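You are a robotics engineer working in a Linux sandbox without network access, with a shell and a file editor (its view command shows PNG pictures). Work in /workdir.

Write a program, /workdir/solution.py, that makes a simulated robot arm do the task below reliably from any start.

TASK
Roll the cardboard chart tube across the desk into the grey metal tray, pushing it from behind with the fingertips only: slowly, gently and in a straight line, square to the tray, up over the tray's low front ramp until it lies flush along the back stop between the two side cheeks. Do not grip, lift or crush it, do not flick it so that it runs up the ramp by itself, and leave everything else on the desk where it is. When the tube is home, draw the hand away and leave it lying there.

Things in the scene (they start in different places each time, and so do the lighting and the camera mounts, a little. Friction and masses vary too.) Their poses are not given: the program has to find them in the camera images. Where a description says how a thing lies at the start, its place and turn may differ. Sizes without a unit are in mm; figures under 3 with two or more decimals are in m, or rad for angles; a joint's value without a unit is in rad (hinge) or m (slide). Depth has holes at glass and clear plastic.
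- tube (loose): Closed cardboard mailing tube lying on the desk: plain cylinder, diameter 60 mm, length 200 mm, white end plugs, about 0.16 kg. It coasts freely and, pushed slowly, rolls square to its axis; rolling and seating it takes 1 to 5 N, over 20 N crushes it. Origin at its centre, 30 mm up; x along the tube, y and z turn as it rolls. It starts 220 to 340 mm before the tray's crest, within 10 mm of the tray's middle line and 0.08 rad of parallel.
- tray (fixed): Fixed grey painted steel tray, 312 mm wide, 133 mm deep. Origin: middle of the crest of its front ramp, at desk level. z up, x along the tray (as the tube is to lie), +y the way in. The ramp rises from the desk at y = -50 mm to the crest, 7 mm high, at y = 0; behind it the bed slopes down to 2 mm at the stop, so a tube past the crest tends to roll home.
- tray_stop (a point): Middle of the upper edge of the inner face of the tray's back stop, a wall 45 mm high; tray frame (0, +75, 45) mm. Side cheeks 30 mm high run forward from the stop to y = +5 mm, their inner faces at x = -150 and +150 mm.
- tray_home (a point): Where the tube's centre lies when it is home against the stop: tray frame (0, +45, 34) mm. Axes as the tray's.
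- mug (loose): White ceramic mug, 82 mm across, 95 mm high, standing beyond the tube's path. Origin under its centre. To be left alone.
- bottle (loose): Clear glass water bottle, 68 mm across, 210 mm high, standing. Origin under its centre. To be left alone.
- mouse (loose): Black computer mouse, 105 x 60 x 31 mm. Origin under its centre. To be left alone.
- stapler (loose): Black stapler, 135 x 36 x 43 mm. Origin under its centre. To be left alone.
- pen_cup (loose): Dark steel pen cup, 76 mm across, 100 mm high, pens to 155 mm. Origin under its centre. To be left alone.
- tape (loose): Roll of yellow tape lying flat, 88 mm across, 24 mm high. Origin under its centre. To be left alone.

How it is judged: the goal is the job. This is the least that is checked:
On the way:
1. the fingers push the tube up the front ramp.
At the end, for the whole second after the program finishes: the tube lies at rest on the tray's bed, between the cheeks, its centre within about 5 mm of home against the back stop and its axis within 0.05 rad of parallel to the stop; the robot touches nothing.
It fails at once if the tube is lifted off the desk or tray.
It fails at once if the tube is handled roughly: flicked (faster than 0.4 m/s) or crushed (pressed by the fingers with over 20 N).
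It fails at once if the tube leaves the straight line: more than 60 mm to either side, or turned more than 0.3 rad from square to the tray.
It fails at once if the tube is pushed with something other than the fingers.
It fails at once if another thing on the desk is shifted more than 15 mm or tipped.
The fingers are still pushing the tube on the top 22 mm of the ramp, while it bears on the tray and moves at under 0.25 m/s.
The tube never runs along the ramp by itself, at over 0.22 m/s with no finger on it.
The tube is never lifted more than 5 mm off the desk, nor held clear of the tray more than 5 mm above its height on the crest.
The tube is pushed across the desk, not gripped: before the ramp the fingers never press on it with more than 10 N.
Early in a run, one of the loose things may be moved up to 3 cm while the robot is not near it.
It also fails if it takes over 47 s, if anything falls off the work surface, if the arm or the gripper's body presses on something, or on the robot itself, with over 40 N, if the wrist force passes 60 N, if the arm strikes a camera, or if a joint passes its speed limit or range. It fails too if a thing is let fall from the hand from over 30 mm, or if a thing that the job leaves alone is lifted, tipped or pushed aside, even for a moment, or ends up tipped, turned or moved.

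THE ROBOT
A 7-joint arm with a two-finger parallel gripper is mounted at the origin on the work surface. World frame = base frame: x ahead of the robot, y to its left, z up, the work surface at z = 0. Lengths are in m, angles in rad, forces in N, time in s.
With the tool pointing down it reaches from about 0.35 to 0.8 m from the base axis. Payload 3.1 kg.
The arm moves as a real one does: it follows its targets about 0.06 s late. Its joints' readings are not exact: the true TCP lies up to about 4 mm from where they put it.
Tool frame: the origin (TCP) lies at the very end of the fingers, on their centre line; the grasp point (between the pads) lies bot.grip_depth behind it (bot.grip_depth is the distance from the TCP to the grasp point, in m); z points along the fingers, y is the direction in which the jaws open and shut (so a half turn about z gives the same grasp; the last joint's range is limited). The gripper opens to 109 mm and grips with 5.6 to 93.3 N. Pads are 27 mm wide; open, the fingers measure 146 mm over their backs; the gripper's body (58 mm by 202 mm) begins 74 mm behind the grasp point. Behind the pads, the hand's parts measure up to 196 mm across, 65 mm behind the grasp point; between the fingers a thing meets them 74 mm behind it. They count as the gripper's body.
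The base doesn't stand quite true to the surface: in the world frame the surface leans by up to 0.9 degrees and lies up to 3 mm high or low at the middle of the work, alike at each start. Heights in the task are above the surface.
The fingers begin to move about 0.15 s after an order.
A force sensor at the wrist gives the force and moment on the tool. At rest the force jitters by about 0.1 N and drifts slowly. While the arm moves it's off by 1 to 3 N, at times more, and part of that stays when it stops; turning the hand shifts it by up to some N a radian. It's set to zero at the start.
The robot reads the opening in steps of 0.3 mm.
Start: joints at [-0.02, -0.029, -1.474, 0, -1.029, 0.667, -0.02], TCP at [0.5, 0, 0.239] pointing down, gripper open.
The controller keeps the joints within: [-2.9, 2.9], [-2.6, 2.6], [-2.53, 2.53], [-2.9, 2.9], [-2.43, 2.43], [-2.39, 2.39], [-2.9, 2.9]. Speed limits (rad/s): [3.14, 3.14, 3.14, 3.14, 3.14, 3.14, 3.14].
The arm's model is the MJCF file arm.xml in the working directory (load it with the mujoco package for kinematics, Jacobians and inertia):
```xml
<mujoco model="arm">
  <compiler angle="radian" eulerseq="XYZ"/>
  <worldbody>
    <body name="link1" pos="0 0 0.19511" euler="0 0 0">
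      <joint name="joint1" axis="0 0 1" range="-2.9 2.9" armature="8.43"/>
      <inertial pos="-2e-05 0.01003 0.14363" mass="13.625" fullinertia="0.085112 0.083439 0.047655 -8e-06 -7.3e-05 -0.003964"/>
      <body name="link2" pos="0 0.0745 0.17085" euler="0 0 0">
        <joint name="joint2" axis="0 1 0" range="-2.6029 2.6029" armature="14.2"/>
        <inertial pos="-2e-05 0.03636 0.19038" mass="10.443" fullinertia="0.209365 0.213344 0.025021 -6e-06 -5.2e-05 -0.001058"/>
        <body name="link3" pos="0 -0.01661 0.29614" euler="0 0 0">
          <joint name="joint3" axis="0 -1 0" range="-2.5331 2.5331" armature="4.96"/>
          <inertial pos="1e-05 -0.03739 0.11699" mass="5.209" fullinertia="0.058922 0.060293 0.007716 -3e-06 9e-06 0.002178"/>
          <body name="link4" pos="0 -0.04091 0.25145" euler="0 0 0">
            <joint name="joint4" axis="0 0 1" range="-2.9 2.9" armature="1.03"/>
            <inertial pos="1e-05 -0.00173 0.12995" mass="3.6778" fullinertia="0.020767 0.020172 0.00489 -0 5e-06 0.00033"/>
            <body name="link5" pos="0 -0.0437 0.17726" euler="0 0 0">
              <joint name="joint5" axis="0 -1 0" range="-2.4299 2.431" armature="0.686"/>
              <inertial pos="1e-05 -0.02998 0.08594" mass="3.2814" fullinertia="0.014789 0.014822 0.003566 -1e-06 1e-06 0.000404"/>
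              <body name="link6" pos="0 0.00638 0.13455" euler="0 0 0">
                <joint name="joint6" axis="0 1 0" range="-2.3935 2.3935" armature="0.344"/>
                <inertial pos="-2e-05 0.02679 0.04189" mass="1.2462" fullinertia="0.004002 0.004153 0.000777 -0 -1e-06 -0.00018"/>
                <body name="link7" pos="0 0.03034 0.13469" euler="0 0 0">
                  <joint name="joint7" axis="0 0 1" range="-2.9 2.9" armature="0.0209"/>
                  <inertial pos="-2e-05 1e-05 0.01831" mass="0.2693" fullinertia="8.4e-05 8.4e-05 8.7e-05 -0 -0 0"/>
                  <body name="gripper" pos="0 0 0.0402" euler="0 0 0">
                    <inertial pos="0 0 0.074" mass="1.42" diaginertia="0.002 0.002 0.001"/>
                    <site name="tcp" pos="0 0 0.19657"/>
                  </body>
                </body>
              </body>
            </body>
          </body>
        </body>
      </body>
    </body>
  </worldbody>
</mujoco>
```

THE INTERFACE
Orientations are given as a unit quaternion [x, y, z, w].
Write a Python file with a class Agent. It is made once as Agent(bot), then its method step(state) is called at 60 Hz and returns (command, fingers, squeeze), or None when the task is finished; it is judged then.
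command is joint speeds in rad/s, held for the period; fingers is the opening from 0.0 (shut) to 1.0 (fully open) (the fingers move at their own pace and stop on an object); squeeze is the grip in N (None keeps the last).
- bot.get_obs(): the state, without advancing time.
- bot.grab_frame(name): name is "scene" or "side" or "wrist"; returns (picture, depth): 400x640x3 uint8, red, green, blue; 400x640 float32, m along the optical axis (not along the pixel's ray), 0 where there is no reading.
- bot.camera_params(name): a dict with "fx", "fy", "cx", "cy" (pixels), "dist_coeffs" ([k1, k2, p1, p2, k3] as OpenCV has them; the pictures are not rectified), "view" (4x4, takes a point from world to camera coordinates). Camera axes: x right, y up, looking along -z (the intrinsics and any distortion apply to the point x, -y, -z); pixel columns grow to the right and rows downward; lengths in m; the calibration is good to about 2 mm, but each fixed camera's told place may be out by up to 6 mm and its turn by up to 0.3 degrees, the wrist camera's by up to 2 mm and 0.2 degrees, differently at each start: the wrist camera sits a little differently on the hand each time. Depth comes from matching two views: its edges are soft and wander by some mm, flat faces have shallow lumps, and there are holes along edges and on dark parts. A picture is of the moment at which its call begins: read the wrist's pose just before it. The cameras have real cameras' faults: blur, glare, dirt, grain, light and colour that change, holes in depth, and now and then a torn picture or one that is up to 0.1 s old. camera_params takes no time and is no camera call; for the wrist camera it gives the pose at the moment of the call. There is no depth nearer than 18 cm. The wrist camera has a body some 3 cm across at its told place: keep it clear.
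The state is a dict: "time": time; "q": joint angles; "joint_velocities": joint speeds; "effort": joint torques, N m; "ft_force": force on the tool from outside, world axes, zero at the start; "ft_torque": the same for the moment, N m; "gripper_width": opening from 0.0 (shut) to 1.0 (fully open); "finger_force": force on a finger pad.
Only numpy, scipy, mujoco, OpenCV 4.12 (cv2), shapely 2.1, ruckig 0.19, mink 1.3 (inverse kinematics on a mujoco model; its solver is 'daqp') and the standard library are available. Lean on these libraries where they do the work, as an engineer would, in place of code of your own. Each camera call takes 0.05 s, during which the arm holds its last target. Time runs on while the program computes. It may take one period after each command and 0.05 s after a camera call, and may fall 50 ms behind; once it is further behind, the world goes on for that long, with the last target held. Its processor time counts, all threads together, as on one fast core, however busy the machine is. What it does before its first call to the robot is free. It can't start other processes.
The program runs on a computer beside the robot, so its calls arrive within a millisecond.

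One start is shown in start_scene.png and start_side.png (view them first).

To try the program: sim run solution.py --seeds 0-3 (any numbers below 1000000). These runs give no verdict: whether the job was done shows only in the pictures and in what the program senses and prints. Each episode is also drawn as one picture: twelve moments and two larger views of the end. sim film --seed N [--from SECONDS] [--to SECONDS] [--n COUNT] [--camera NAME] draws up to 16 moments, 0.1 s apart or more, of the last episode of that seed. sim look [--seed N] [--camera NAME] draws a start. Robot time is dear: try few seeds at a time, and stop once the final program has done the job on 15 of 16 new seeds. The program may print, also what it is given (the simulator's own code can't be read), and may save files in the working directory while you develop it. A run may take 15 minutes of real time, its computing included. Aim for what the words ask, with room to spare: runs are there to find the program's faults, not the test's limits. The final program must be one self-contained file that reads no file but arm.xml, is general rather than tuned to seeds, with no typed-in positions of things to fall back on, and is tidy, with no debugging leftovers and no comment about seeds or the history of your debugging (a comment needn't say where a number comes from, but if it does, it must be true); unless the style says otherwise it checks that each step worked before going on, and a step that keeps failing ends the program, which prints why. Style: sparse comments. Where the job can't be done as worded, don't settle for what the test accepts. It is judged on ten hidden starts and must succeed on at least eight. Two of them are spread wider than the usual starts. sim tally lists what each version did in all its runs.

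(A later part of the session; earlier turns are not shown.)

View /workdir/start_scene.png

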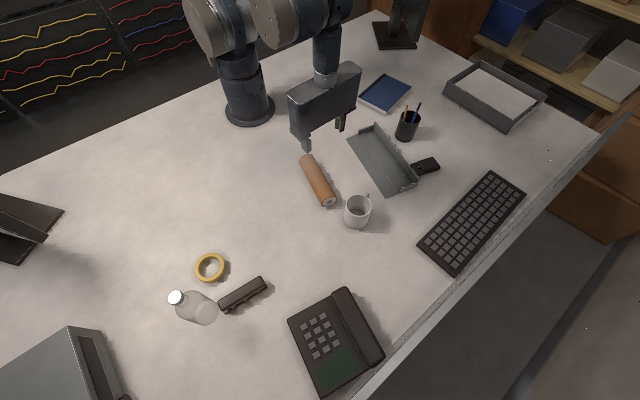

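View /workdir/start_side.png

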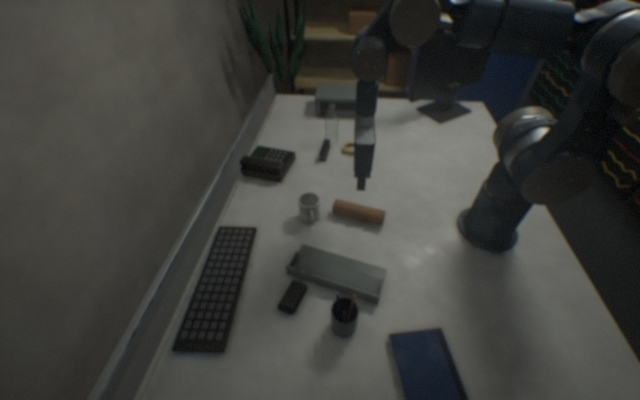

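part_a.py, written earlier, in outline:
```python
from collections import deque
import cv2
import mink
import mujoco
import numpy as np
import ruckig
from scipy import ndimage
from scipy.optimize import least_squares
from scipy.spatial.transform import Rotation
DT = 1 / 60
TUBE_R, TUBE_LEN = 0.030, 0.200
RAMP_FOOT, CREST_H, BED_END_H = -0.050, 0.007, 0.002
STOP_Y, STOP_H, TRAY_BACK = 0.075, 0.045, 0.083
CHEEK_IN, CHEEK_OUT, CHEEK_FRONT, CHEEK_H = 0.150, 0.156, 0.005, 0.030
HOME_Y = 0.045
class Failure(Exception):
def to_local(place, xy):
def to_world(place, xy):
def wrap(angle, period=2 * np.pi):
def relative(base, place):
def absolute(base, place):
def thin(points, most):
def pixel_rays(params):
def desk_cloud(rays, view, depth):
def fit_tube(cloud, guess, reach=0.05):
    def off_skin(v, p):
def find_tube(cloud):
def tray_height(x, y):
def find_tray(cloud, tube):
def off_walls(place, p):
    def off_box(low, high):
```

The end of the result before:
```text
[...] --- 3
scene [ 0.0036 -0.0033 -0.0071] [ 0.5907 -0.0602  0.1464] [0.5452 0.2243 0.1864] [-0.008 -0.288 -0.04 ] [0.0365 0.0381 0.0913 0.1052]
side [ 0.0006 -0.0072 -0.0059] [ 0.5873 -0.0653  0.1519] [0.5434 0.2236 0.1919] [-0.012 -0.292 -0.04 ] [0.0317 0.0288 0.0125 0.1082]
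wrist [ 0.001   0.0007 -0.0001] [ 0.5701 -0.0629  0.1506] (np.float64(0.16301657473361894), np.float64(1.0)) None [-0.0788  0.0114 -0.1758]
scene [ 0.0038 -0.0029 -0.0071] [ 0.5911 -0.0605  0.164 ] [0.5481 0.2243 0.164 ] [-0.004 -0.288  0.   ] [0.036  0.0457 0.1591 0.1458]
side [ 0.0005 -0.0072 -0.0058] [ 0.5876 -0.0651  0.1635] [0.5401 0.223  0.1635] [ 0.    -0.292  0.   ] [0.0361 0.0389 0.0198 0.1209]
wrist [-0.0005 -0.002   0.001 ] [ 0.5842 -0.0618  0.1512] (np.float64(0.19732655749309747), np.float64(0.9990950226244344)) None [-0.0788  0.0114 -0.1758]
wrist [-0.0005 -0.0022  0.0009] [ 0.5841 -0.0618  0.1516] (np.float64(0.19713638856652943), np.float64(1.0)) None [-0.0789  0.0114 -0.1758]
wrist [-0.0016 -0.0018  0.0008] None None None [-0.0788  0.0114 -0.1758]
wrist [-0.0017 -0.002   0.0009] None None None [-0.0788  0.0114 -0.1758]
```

```bash
cd /workdir; cat > exp_b.py <<'E'

import pickle,os
np.set_printoptions(precision=4,suppress=True,linewidth=150)
def hand_rotation(yaw, lean):
    return Rotation.from_euler("ZXZY", [yaw, lean, np.pi / 2, np.pi]) if False else (
        Rotation.from_euler("ZXZ", [yaw, lean, np.pi / 2]) * Rotation.from_euler("y", np.pi))
class Agent:
    def __init__(self, bot):
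        self.bot=bot
        self.model=mujoco.MjModel.from_xml_path("arm.xml")
        self.ik=mink.Configuration(self.model); self.fk=mink.Configuration(self.model)
        self.task=mink.FrameTask("tcp","site",1.0,0.5); self.post=mink.PostureTask(self.model,1e-3)
        self.limits=[mink.ConfigurationLimit(self.model)]
        self.rays={n:pixel_rays(bot.camera_params(n)) for n in("scene","side","wrist")}
        self.job=self.run(); self.rec=[]; self.log=[]
    def step(self,state):
        self.state=state
        self.fk.update(np.array(state['q'])); self.tcp=self.fk.get_transform_frame_to_world('tcp','site').translation()
        c=next(self.job,None)
        return None if c is None else (c,1.0,None)
    def servo(self,pose):
        self.pose=np.array(pose)
        self.task.set_target(mink.SE3.from_rotation_and_translation(mink.SO3.from_matrix(hand_rotation(*pose[3:]).as_matrix()),self.pose[:3]))
        v=mink.solve_ik(self.ik,[self.task,self.post],DT,'daqp',1e-6,limits=self.limits)
        self.ik.integrate_inplace(v,DT); self.past.append(self.ik.q)
        return np.clip(v+2.0*(self.past[0]-self.state['q']),-2,2)
    def move(self,goal,speed=.35,acc=.8):
        inp=ruckig.InputParameter(5); inp.current_position=list(self.pose); inp.target_position=list(goal)
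        inp.max_velocity=[speed]*3+[1.5,1.]; inp.max_acceleration=[acc]*3+[3,2]; inp.max_jerk=[5]*3+[15,10]
        inp.synchronization=ruckig.Synchronization.Phase
        tr=ruckig.Trajectory(5); ruckig.Ruckig(5).calculate(inp,tr)
        for t in np.arange(DT,tr.duration+DT,DT): yield self.servo(tr.at_time(min(t,tr.duration))[0])
    def hold(self,T):
        for _ in range(int(T/DT)): yield self.servo(self.pose)
    def grab(self,n):
        c=self.bot.camera_params(n); im,d=self.bot.grab_frame(n); self.rec.append(dict(n=n,c=c,im=im,d=d,t=self.state['time'],pose=self.pose))
        return c,im,d
    def cloud(self,n):
        c,im,d=self.grab(n); return desk_cloud(self.rays[n],c['view'],d)
    def over(self,place,x,y,z,lean,turn=0):
        xy=to_world(place,[x,y]); return np.r_[xy,z+self.plane@np.r_[xy,1],wrap(place[2]+turn+np.pi/2)-np.pi/2,lean]
    def run(self):
        q=np.array(self.state['q']); self.ik.update(q); self.post.set_target(q); self.past=deque([q]*5,5)
        self.pose=np.r_[self.tcp,-np.pi/2,0]; self.plane=np.zeros(3)
        c,_=self.cloud('side'); tube=find_tube(c); tray=find_tray(c,tube); rel=relative(tray,tube)
        print('coarse',tray,rel)
        yield from self.move(self.over(tray,0,-.09,.22,.3)); yield from self.hold(.4)
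        c,pl=self.cloud('wrist'); tray=fit_tray(c,tray); print('tray',tray,pl,self.state['time'])
        yield from self.move(self.over(tray,0,rel[1]-.07,.14,LEAN)); yield from self.hold(.4)
        c,self.plane=self.cloud('wrist'); f=fit_tube(c,tube); rel=relative(tray,f[0]); print('tube',rel,f[1:],self.plane,self.state['time'])
        yield from self.move(self.over(tray,0,rel[1]-.065,.014,LEAN),.2); yield from self.hold(.4)
        f0=np.array(self.state['ft_force']); t0=np.array(self.state['ft_torque']); y=rel[1]-.065; i=0; v=0
        while y<.02:
            v=min(v+.1*DT,.04 if y<-.02 else .015); y+=v*DT; i+=1
            yield self.servo(self.over(tray,0,y,.014+np.interp(y+.04,[-.05,0],[0,.005]),LEAN))
            f=self.state['ft_force']-f0; fl=to_local(np.r_[0,0,tray[2]],f)
            self.log.append([self.state['time'],y,*to_local(tray,self.tcp),self.tcp[2],*fl,f[2],(self.state['ft_torque']-t0)[2]])
            if i%60==1 and y<-.1: self.grab('wrist')
            if np.linalg.norm(f)>(6 if y>-.01 else 9): print('force',y,f); break
        self.grab('wrist')
        yield from self.move(self.over(tray,0,y-.03,.03,LEAN),.1)
        yield from self.move(self.over(tray,0,-.06,.16,.3)); yield from self.hold(.4)
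        c,pl=self.cloud('wrist'); f=fit_tube(c,absolute(tray,[0,.045,0])); print('end',relative(tray,f[0]),f[1:],self.state['time'])
        L=np.array(self.log); print(np.array([L[k:k+20].mean(0) for k in range(0,len(L),20)]))
        pickle.dump(dict(rec=self.rec,log=L,tray=tray,plane=self.plane),open(f'data/e_{LEAN}_{tray[0]:.3f}.pkl','wb'))
E
(cat part_a.py exp_b.py; echo LEAN=0.25) > exp.py; sim run exp.py --seeds 2
```

```text
seed 2: ran (18.33 s, 0.05 s of it while the program computed)
  peaks (forces smoothed over 0.04 s; joint_speed as a share of its limit): {'wrist_N': 10.06, 'joint_speed': 0.51}
  printed:
    coarse [0.5511 0.2357 6.0345] [-0.004 -0.252 -0.08 ]
    tray [0.5401 0.2291 6.0189] [-0.0004 -0.0008 -0.0005] 2.0833
    tube [ 0.0056 -0.2524 -0.0722] (np.float64(0.1967704750325396), np.float64(1.0)) [ 0.0019 -0.0001 -0.0006] 3.8
    force 0.00629542738808039 [-1.5427 -6.3235  3.1427]
    end [ 0.0108  0.0441 -0.0034] (np.float64(0.19705906107108428), np.float64(0.9112627986348123)) 16.9833
    [[ 5.5225 -0.3152  0.0007 -0.3163  0.015  -0.1641 -0.2104  0.1127  0.0062]
     [ 5.8583 -0.3047 -0.0013 -0.3063  0.0136 -0.0318 -0.3583  0.0313  0.0099]
     [ 6.1917 -0.2914  0.     -0.2933  0.0142  0.0067 -0.4455  0.2338 -0.0062]
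     [ 6.5725 -0.278   0.0001 -0.28    0.0143  0.0675 -0.3908 -0.0719  0.0029]
     [ 6.9083 -0.2647  0.0001 -0.2667  0.0143  0.245  -0.2328  0.2937 -0.0015]
     [ 7.2417 -0.2514  0.     -0.2534  0.0143 -0.035  -0.315   0.2728  0.0006]
     [ 7.6225 -0.238  -0.0002 -0.24    0.0142  0.0184 -0.3294  0.0494  0.0074]
     [ 7.9583 -0.2247  0.     -0.2267  0.0142 -0.1429 -0.5094  0.405  -0.0035]
     [ 8.2917 -0.2114  0.0001 -0.2134  0.0142  0.0871 -0.3642  0.1924  0.0012]
     [ 8.6725 -0.198   0.0001 -0.1999  0.0143  0.2034 -0.3562 -0.0692  0.0089]
     [ 9.0083 -0.1847 -0.     -0.1866  0.0143 -0.0171 -0.4504  0.1068 -0.002 ]
     [ 9.3417 -0.1714  0.     -0.1733  0.0143  0.1209 -0.2008  0.0657  0.0009]
     [ 9.7225 -0.158   0.     -0.1601  0.0143  0.1616 -0.3369 -0.0025  0.0075]
     [10.0583 -0.1447 -0.     -0.1467  0.0143 -0.0321 -0.5284  0.2487 -0.003 ]
     [10.3917 -0.1314  0.     -0.1334  0.0143 -0.0193 -0.3939  0.0889  0.0009]
     [10.7725 -0.118   0.     -0.1201  0.0143  0.0664 -0.2744  0.1093  0.0028]
     [11.1083 -0.1047 -0.     -0.1067  0.0143 -0.129  -0.2681  0.2732 -0.0016]
     [11.4417 -0.0914  0.0001 -0.0935  0.0143  0.1185 -1.0836  0.4834 -0.0306]
     [11.775  -0.078   0.0002 -0.08    0.0153  0.0815 -1.7358  1.1204 -0.0103]
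     [12.1083 -0.0647 -0.0001 -0.0667  0.0166  0.2594 -1.678   0.9467 -0.0158]
     [12.4417 -0.0514 -0.0002 -0.0534  0.018   0.1007 -1.9001  0.9319 -0.014 ]
     [12.775  -0.038  -0.0001 -0.0399  0.0192  0.0431 -0.8203  0.777  -0.0016]
     [13.1083 -0.0248 -0.0001 -0.0267  0.0193  0.1145 -0.1107  0.036   0.0091]
     [13.4417 -0.0166 -0.     -0.0174  0.0193 -0.0521 -0.0627  0.0179  0.0111]
     [13.775  -0.0116  0.0001 -0.0124  0.0194  0.1977 -0.1848  0.0212  0.0089]
     [14.1083 -0.0066  0.     -0.0073  0.0193  0.1008 -0.1291  0.0609  0.012 ]
     [14.4417 -0.0016  0.     -0.0023  0.0193  0.0031 -0.0891 -0.009   0.0107]
     [14.775   0.0034 -0.      0.0025  0.0193  0.0052 -0.823   0.3804 -0.0141]
     [14.9583  0.0062 -0.0001  0.0043  0.0192  0.1517 -5.9481  2.8578 -0.1244]]
seed 2 drawn, picture: /workdir/pics/film_5_2.png
1 run
```

```bash
cd /workdir; python -c "
import pickle,cv2,numpy as np,glob
D=pickle.load(open(glob.glob('data/e_*')[0],'rb'))
im=[r['im'][...,::-1] for r in D['rec'][1:]];print(len(im))
im+=[im[0]*0]*(-len(im)%3)
cv2.imwrite('pics/m.png',np.vstack([np.hstack(im[i:i+3]) for i in range(0,len(im),3)]))
print(D['log'][-25:].round(4))"
```

View /workdir/pics/m.png

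View /workdir/pics/film_5_2.png

```text
10
[[ 1.45667e+01  3.00000e-04  0.00000e+00 -4.00000e-04  1.93000e-02
  -1.28800e-01  3.83000e-02  2.38600e-01  3.00000e-03]
 [ 1.45833e+01  5.00000e-04  0.00000e+00 -2.00000e-04  1.93000e-02
  -2.78700e-01  1.74500e-01 -3.70000e-03  1.78000e-02]
 [ 1.46000e+01  8.00000e-04  0.00000e+00  1.00000e-04  1.93000e-02
  -5.70000e-02  7.07000e-02  2.40000e-01  4.70000e-03]
 [ 1.46167e+01  1.00000e-03 -0.00000e+00  3.00000e-04  1.93000e-02
  -1.47700e-01  1.35500e-01  2.78800e-01  2.02000e-02]
 [ 1.46333e+01  1.30000e-03 -0.00000e+00  5.00000e-04  1.93000e-02
  -3.46000e-02 -2.72000e-02  3.12600e-01  9.20000e-03]
 [ 1.46500e+01  1.50000e-03 -0.00000e+00  8.00000e-04  1.93000e-02
   7.58000e-02 -1.83000e-02  2.64600e-01  5.00000e-03]
 [ 1.46667e+01  1.80000e-03  0.00000e+00  1.10000e-03  1.93000e-02
   2.23800e-01  3.65500e-01  3.95500e-01  1.21000e-02]
 [ 1.46833e+01  2.00000e-03 -0.00000e+00  1.30000e-03  1.93000e-02
   1.21200e-01 -1.45500e-01  7.79000e-02  2.79000e-02]
 [ 1.47000e+01  2.30000e-03  0.00000e+00  1.60000e-03  1.93000e-02
   1.59300e-01 -1.25600e-01  1.91300e-01  1.67000e-02]
 [ 1.47167e+01  2.50000e-03  0.00000e+00  1.80000e-03  1.93000e-02
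   2.91700e-01 -5.90000e-03 -5.55000e-02  2.05000e-02]
 [ 1.47333e+01  2.80000e-03 -0.00000e+00  2.10000e-03  1.93000e-02
  -6.51000e-02 -1.05500e-01  1.70700e-01  6.60000e-03]
 [ 1.47500e+01  3.00000e-03  0.00000e+00  2.30000e-03  1.93000e-02
   2.67500e-01 -1.73200e-01  1.20100e-01  1.87000e-02]
 [ 1.47667e+01  3.30000e-03  0.00000e+00  2.60000e-03  1.93000e-02
  -1.00800e-01 -4.00000e-04  4.74000e-02  1.01000e-02]
 [ 1.47833e+01  3.50000e-03 -0.00000e+00  2.80000e-03  1.93000e-02
  -2.36500e-01 -9.96000e-02 -4.13000e-02  1.59000e-02]
 [ 1.48000e+01  3.80000e-03 -0.00000e+00  3.00000e-03  1.93000e-02
  -2.60300e-01 -2.49800e-01 -9.69000e-02  1.96000e-02]
 [ 1.48167e+01  4.00000e-03 -0.00000e+00  3.30000e-03  1.93000e-02
  -2.37500e-01 -2.83200e-01 -1.16300e-01  1.20000e-03]
 [ 1.48333e+01  4.30000e-03  0.00000e+00  3.50000e-03  1.93000e-02
  -1.99200e-01 -2.78800e-01  1.05800e-01  1.93000e-02]
 [ 1.48500e+01  4.50000e-03 -0.00000e+00  3.70000e-03  1.93000e-02
   1.84000e-02 -8.37200e-01  2.21900e-01 -2.50000e-02]
 [ 1.48667e+01  4.80000e-03 -0.00000e+00  3.90000e-03  1.93000e-02
   2.11900e-01 -1.74060e+00  5.40900e-01 -6.80000e-02]
 [ 1.48833e+01  5.00000e-03 -0.00000e+00  4.00000e-03  1.93000e-02
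  -1.45000e-02 -2.26900e+00  7.29300e-01 -6.64000e-02]
 [ 1.49000e+01  5.30000e-03 -1.00000e-04  4.00000e-03  1.92000e-02
   1.09900e-01 -2.82320e+00  1.32070e+00 -9.01000e-02]
 [ 1.49167e+01  5.50000e-03 -0.00000e+00  4.10000e-03  1.92000e-02
  -1.60700e-01 -3.60780e+00  1.47550e+00 -1.04700e-01]
 [ 1.49333e+01  5.80000e-03 -0.00000e+00  4.20000e-03  1.92000e-02
   8.17000e-02 -4.17080e+00  1.66440e+00 -1.30300e-01]
 [ 1.49500e+01  6.00000e-03 -0.00000e+00  4.30000e-03  1.92000e-02
   1.41000e-01 -5.38940e+00  2.57290e+00 -1.26200e-01]
 [ 1.49667e+01  6.30000e-03 -1.00000e-04  4.30000e-03  1.92000e-02
   1.62500e-01 -6.50690e+00  3.14270e+00 -1.22600e-01]]
```

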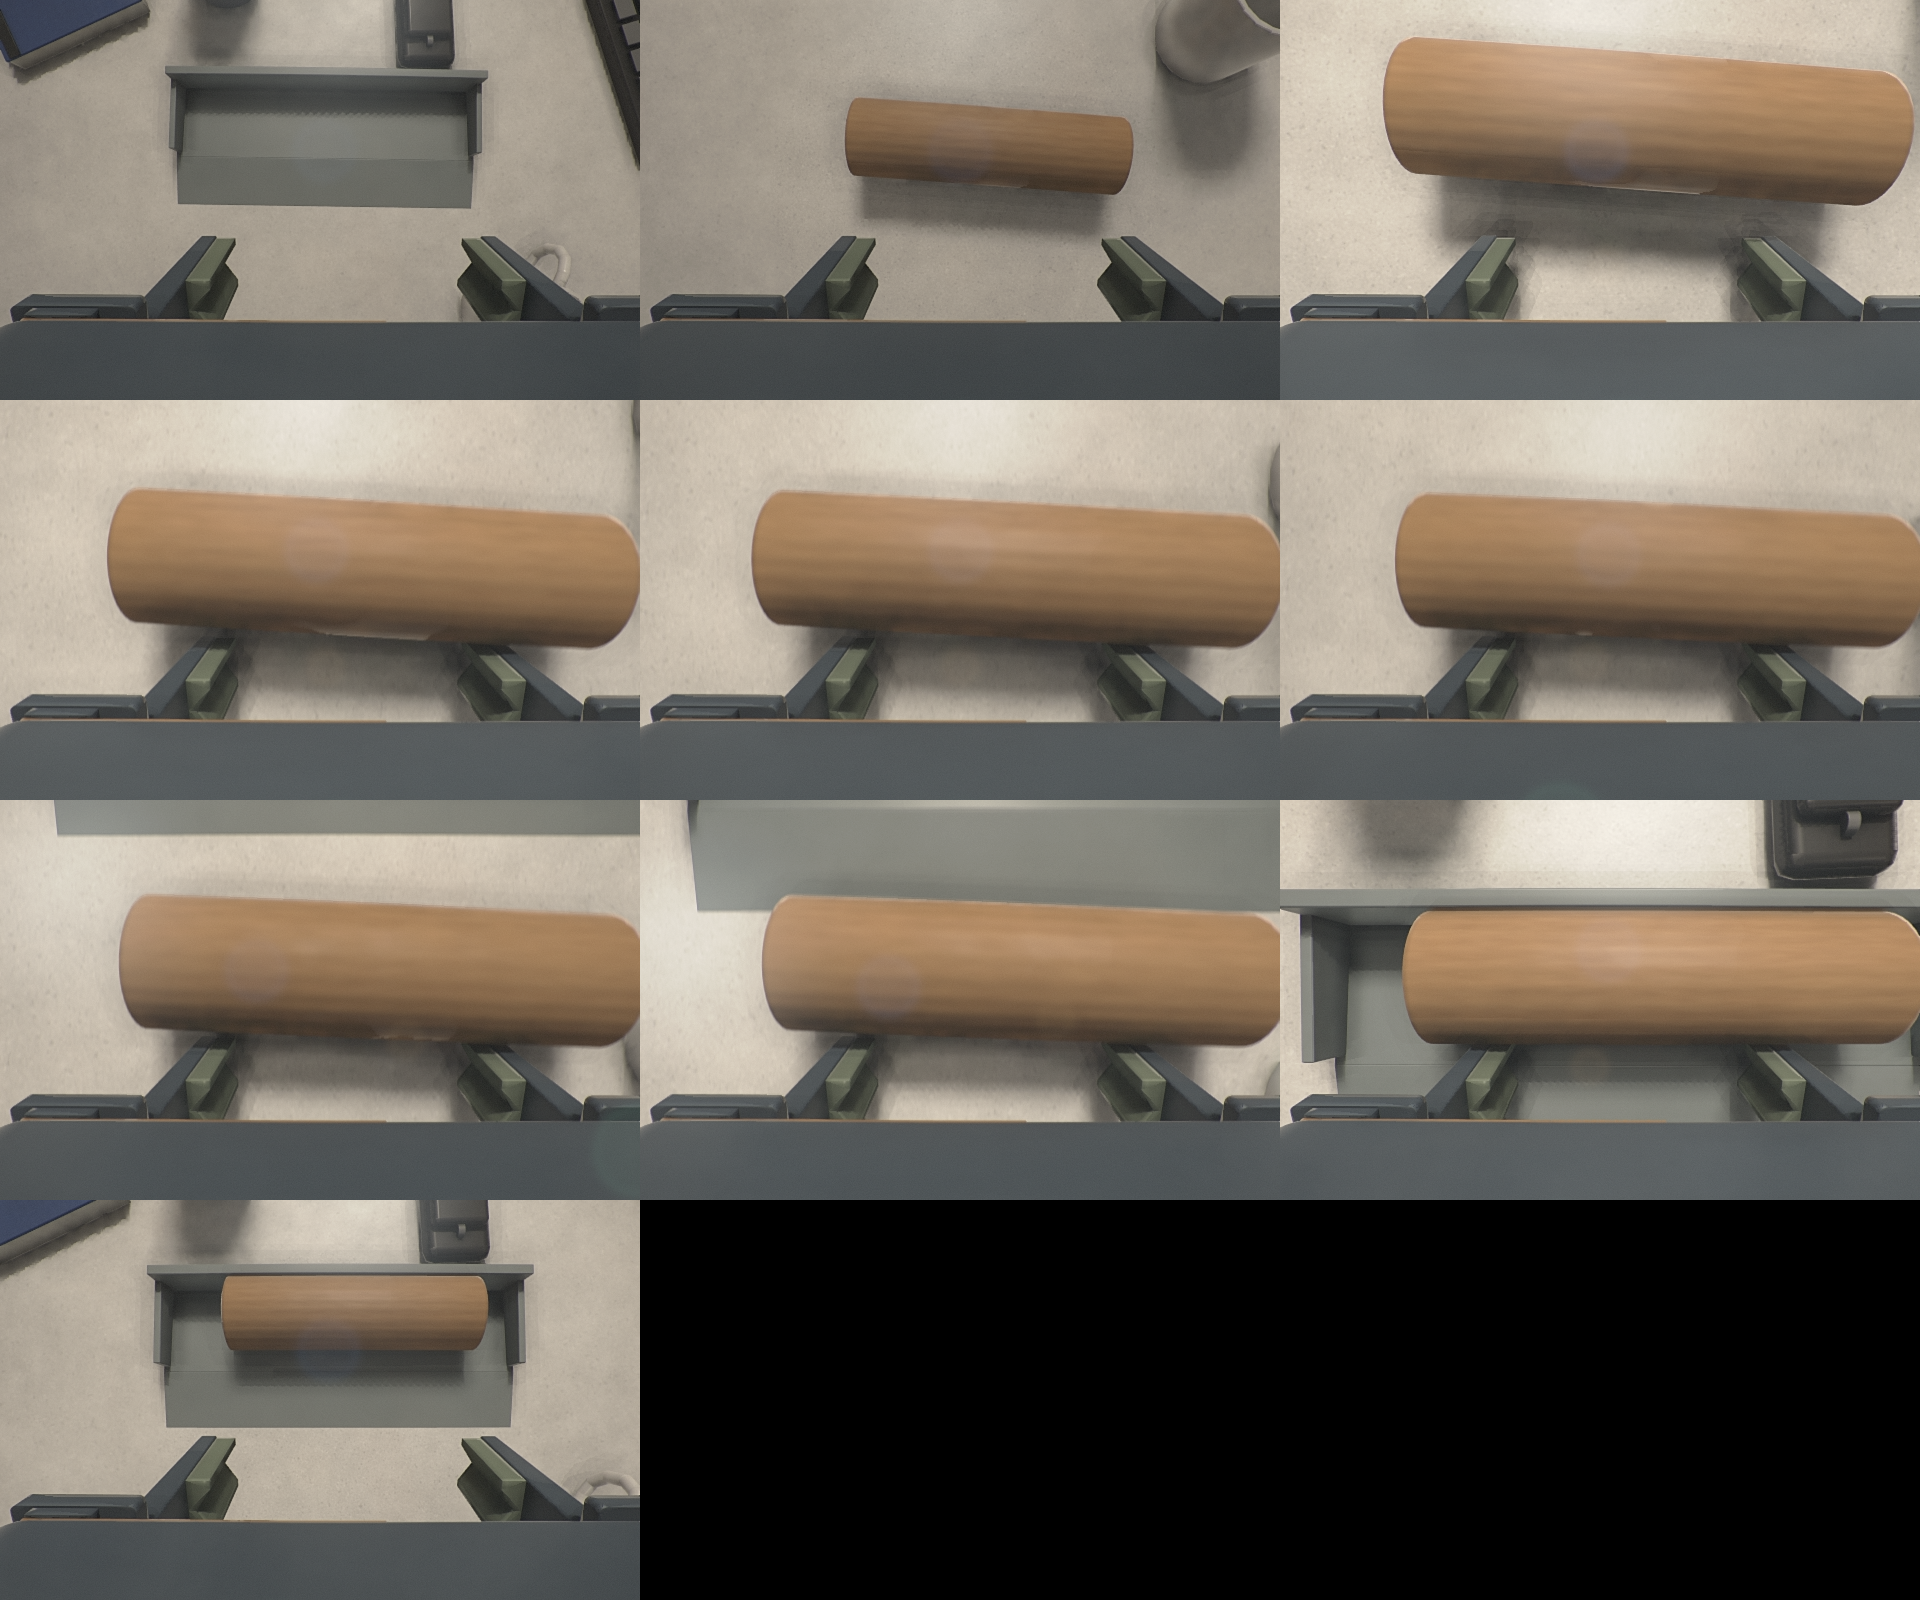

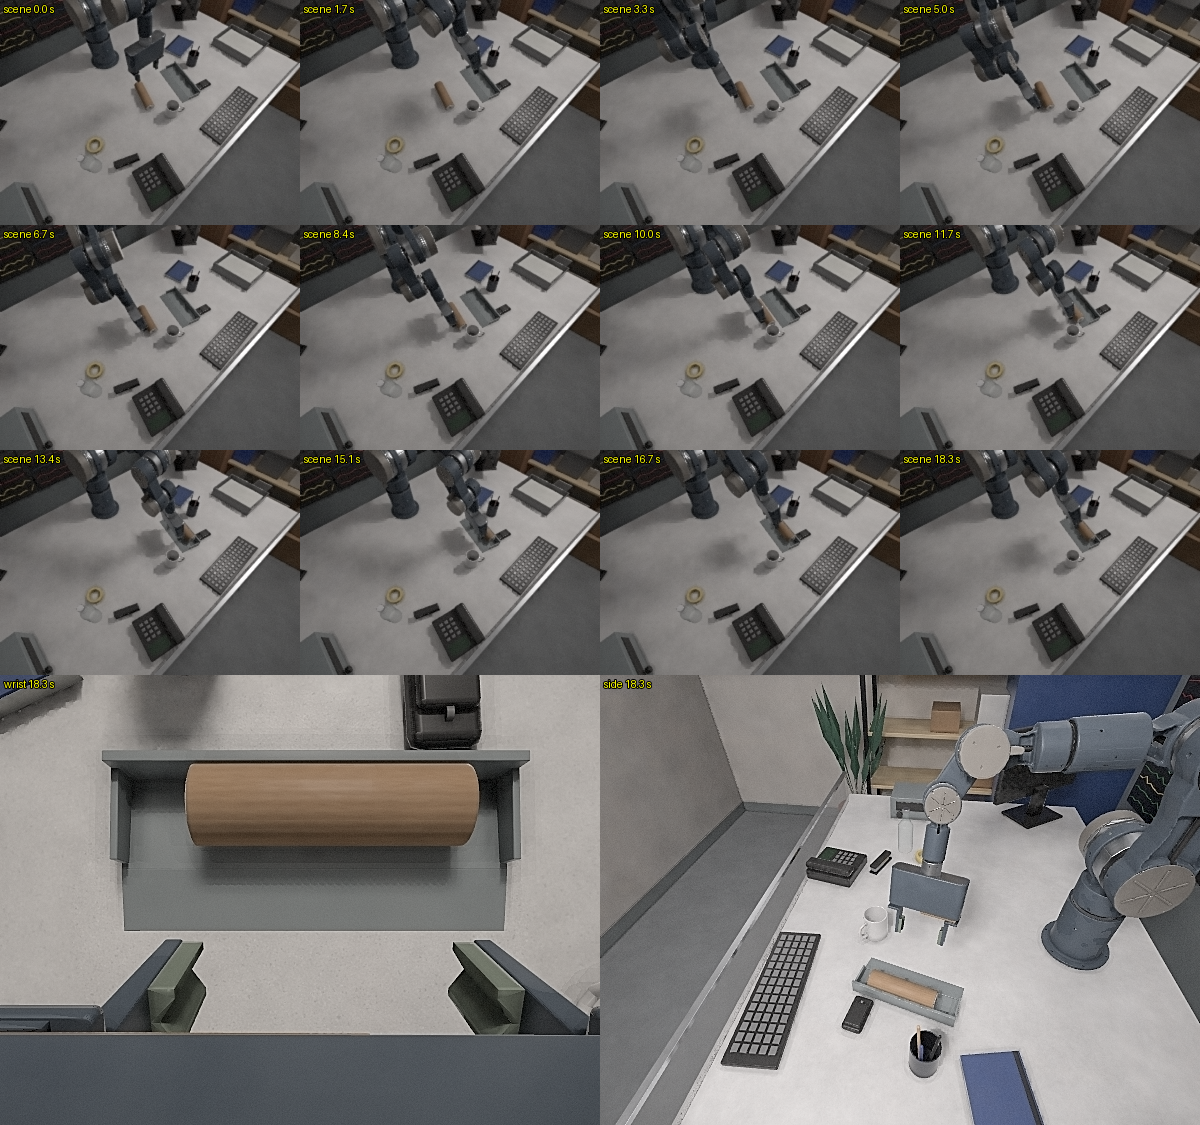

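```bash
cd /workdir; cat >> part_a.py <<'E'


def track_tube(picture, rays, view, guess, desk_z):
    """Place of the tube on the desk from its outline in colour (it is too near for depth), or None."""
    pose = np.linalg.inv(view)
    eye = pose[:3, 3] - [0, 0, desk_z + TUBE_R]

    def off_outline(place, directions):
        e, d = to_local(place, eye), to_local(np.r_[0, 0, place[2]], directions)
        norm = np.hypot(d[..., 1], directions[..., 2])
        miss = np.abs(e[1] * directions[..., 2] - eye[2] * d[..., 1]) / norm
        nearest = -(e[1] * d[..., 1] + eye[2] * directions[..., 2]) / norm
        entry = (nearest - np.sqrt(np.maximum(TUBE_R ** 2 - miss ** 2, 0))) / norm
        return miss - TUBE_R, np.abs(e[0] + entry * d[..., 0]) - TUBE_LEN / 2

    colour = np.log(cv2.GaussianBlur(picture, (0, 0), 1.5).astype(np.float32) + 8)
    brown = 2 * colour[..., 0] - colour[..., 1] - colour[..., 2]
    off = np.maximum(*off_outline(guess, rays[::8, ::8] @ pose[:3, :3].T))
    inner, outer = off < -0.012, (off > 0.012) & (off < 0.03)
    if min(inner.sum(), outer.sum()) < 50:
        return None
    tube_tone, desk_tone = np.median(brown[::8, ::8][inner]), np.median(brown[::8, ::8][outer])
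    if tube_tone - desk_tone < 0.1:
        return None
    mask = (brown > (tube_tone + desk_tone) / 2).astype(np.uint8)
    mask = cv2.morphologyEx(mask, cv2.MORPH_OPEN, np.ones((7, 7), np.uint8))
    contours = cv2.findContours(mask, cv2.RETR_EXTERNAL, cv2.CHAIN_APPROX_NONE)[0]
    if not contours:
        return None
    edge = max(contours, key=cv2.contourArea)[::4, 0]
    edge = edge[(edge > 2).all(1) & (edge < [637, 397]).all(1)]
    if len(edge) < 100:
        return None
    directions = rays[edge[:, 1], edge[:, 0]] @ pose[:3, :3].T

    # The fourth unknown is how far the colour edge lies outside the true outline.
    def misfit(v):
        return np.r_[np.maximum(*off_outline(v[:3], directions)) - v[3], 2 * v[3]]

    fit = least_squares(misfit, np.r_[guess, 0], loss="soft_l1", f_scale=0.0005,
                        x_scale=[0.01, 0.01, 0.1, 0.01], max_nfev=20, ftol=1e-4)
    good = np.abs(fit.fun[:-1]) < 0.0015
    side, end = off_outline(fit.x[:3], directions)
    if good.mean() < 0.65 or np.sum(good & (end > side)) < 20:
        return None
    return fit.x[:3]
E
cat > t2.py <<'E'
from part_a import *
import pickle,time,glob
np.set_printoptions(precision=4,suppress=True)
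D=pickle.load(open(glob.glob('data/e_*')[0],'rb'));tray=D['tray']
rays=pixel_rays(D['rec'][1]['c'])
for r in D['rec'][2:9]:
    y=max(to_local(tray,r['pose'])[1]+.04,-.252)
    g=absolute(tray,[0,y,0]);t=time.time()
    p=track_tube(r['im'],rays,r['c']['view'],g,D['plane']@np.r_[g[:2],1])
    print(y,None if p is None else relative(tray,p),time.time()-t)
E
python t2.py
```

```text
-0.252 [ 0.0058 -0.2521 -0.0725] 0.03310275077819824
-0.252 [ 0.0069 -0.2529 -0.0721] 0.028121471405029297
-0.24437123927858698 [ 0.0068 -0.2415 -0.06  ] 0.0258026123046875
-0.2043712392785878 [ 0.0086 -0.2027 -0.053 ] 0.02332162857055664
-0.16437123927858724 [ 0.0097 -0.1627 -0.0506] 0.025447368621826172
-0.12437123927858662 [ 0.0114 -0.1226 -0.0475] 0.02680683135986328
-0.08437123927858606 [ 0.0133 -0.0838 -0.0397] 0.02346491813659668
```

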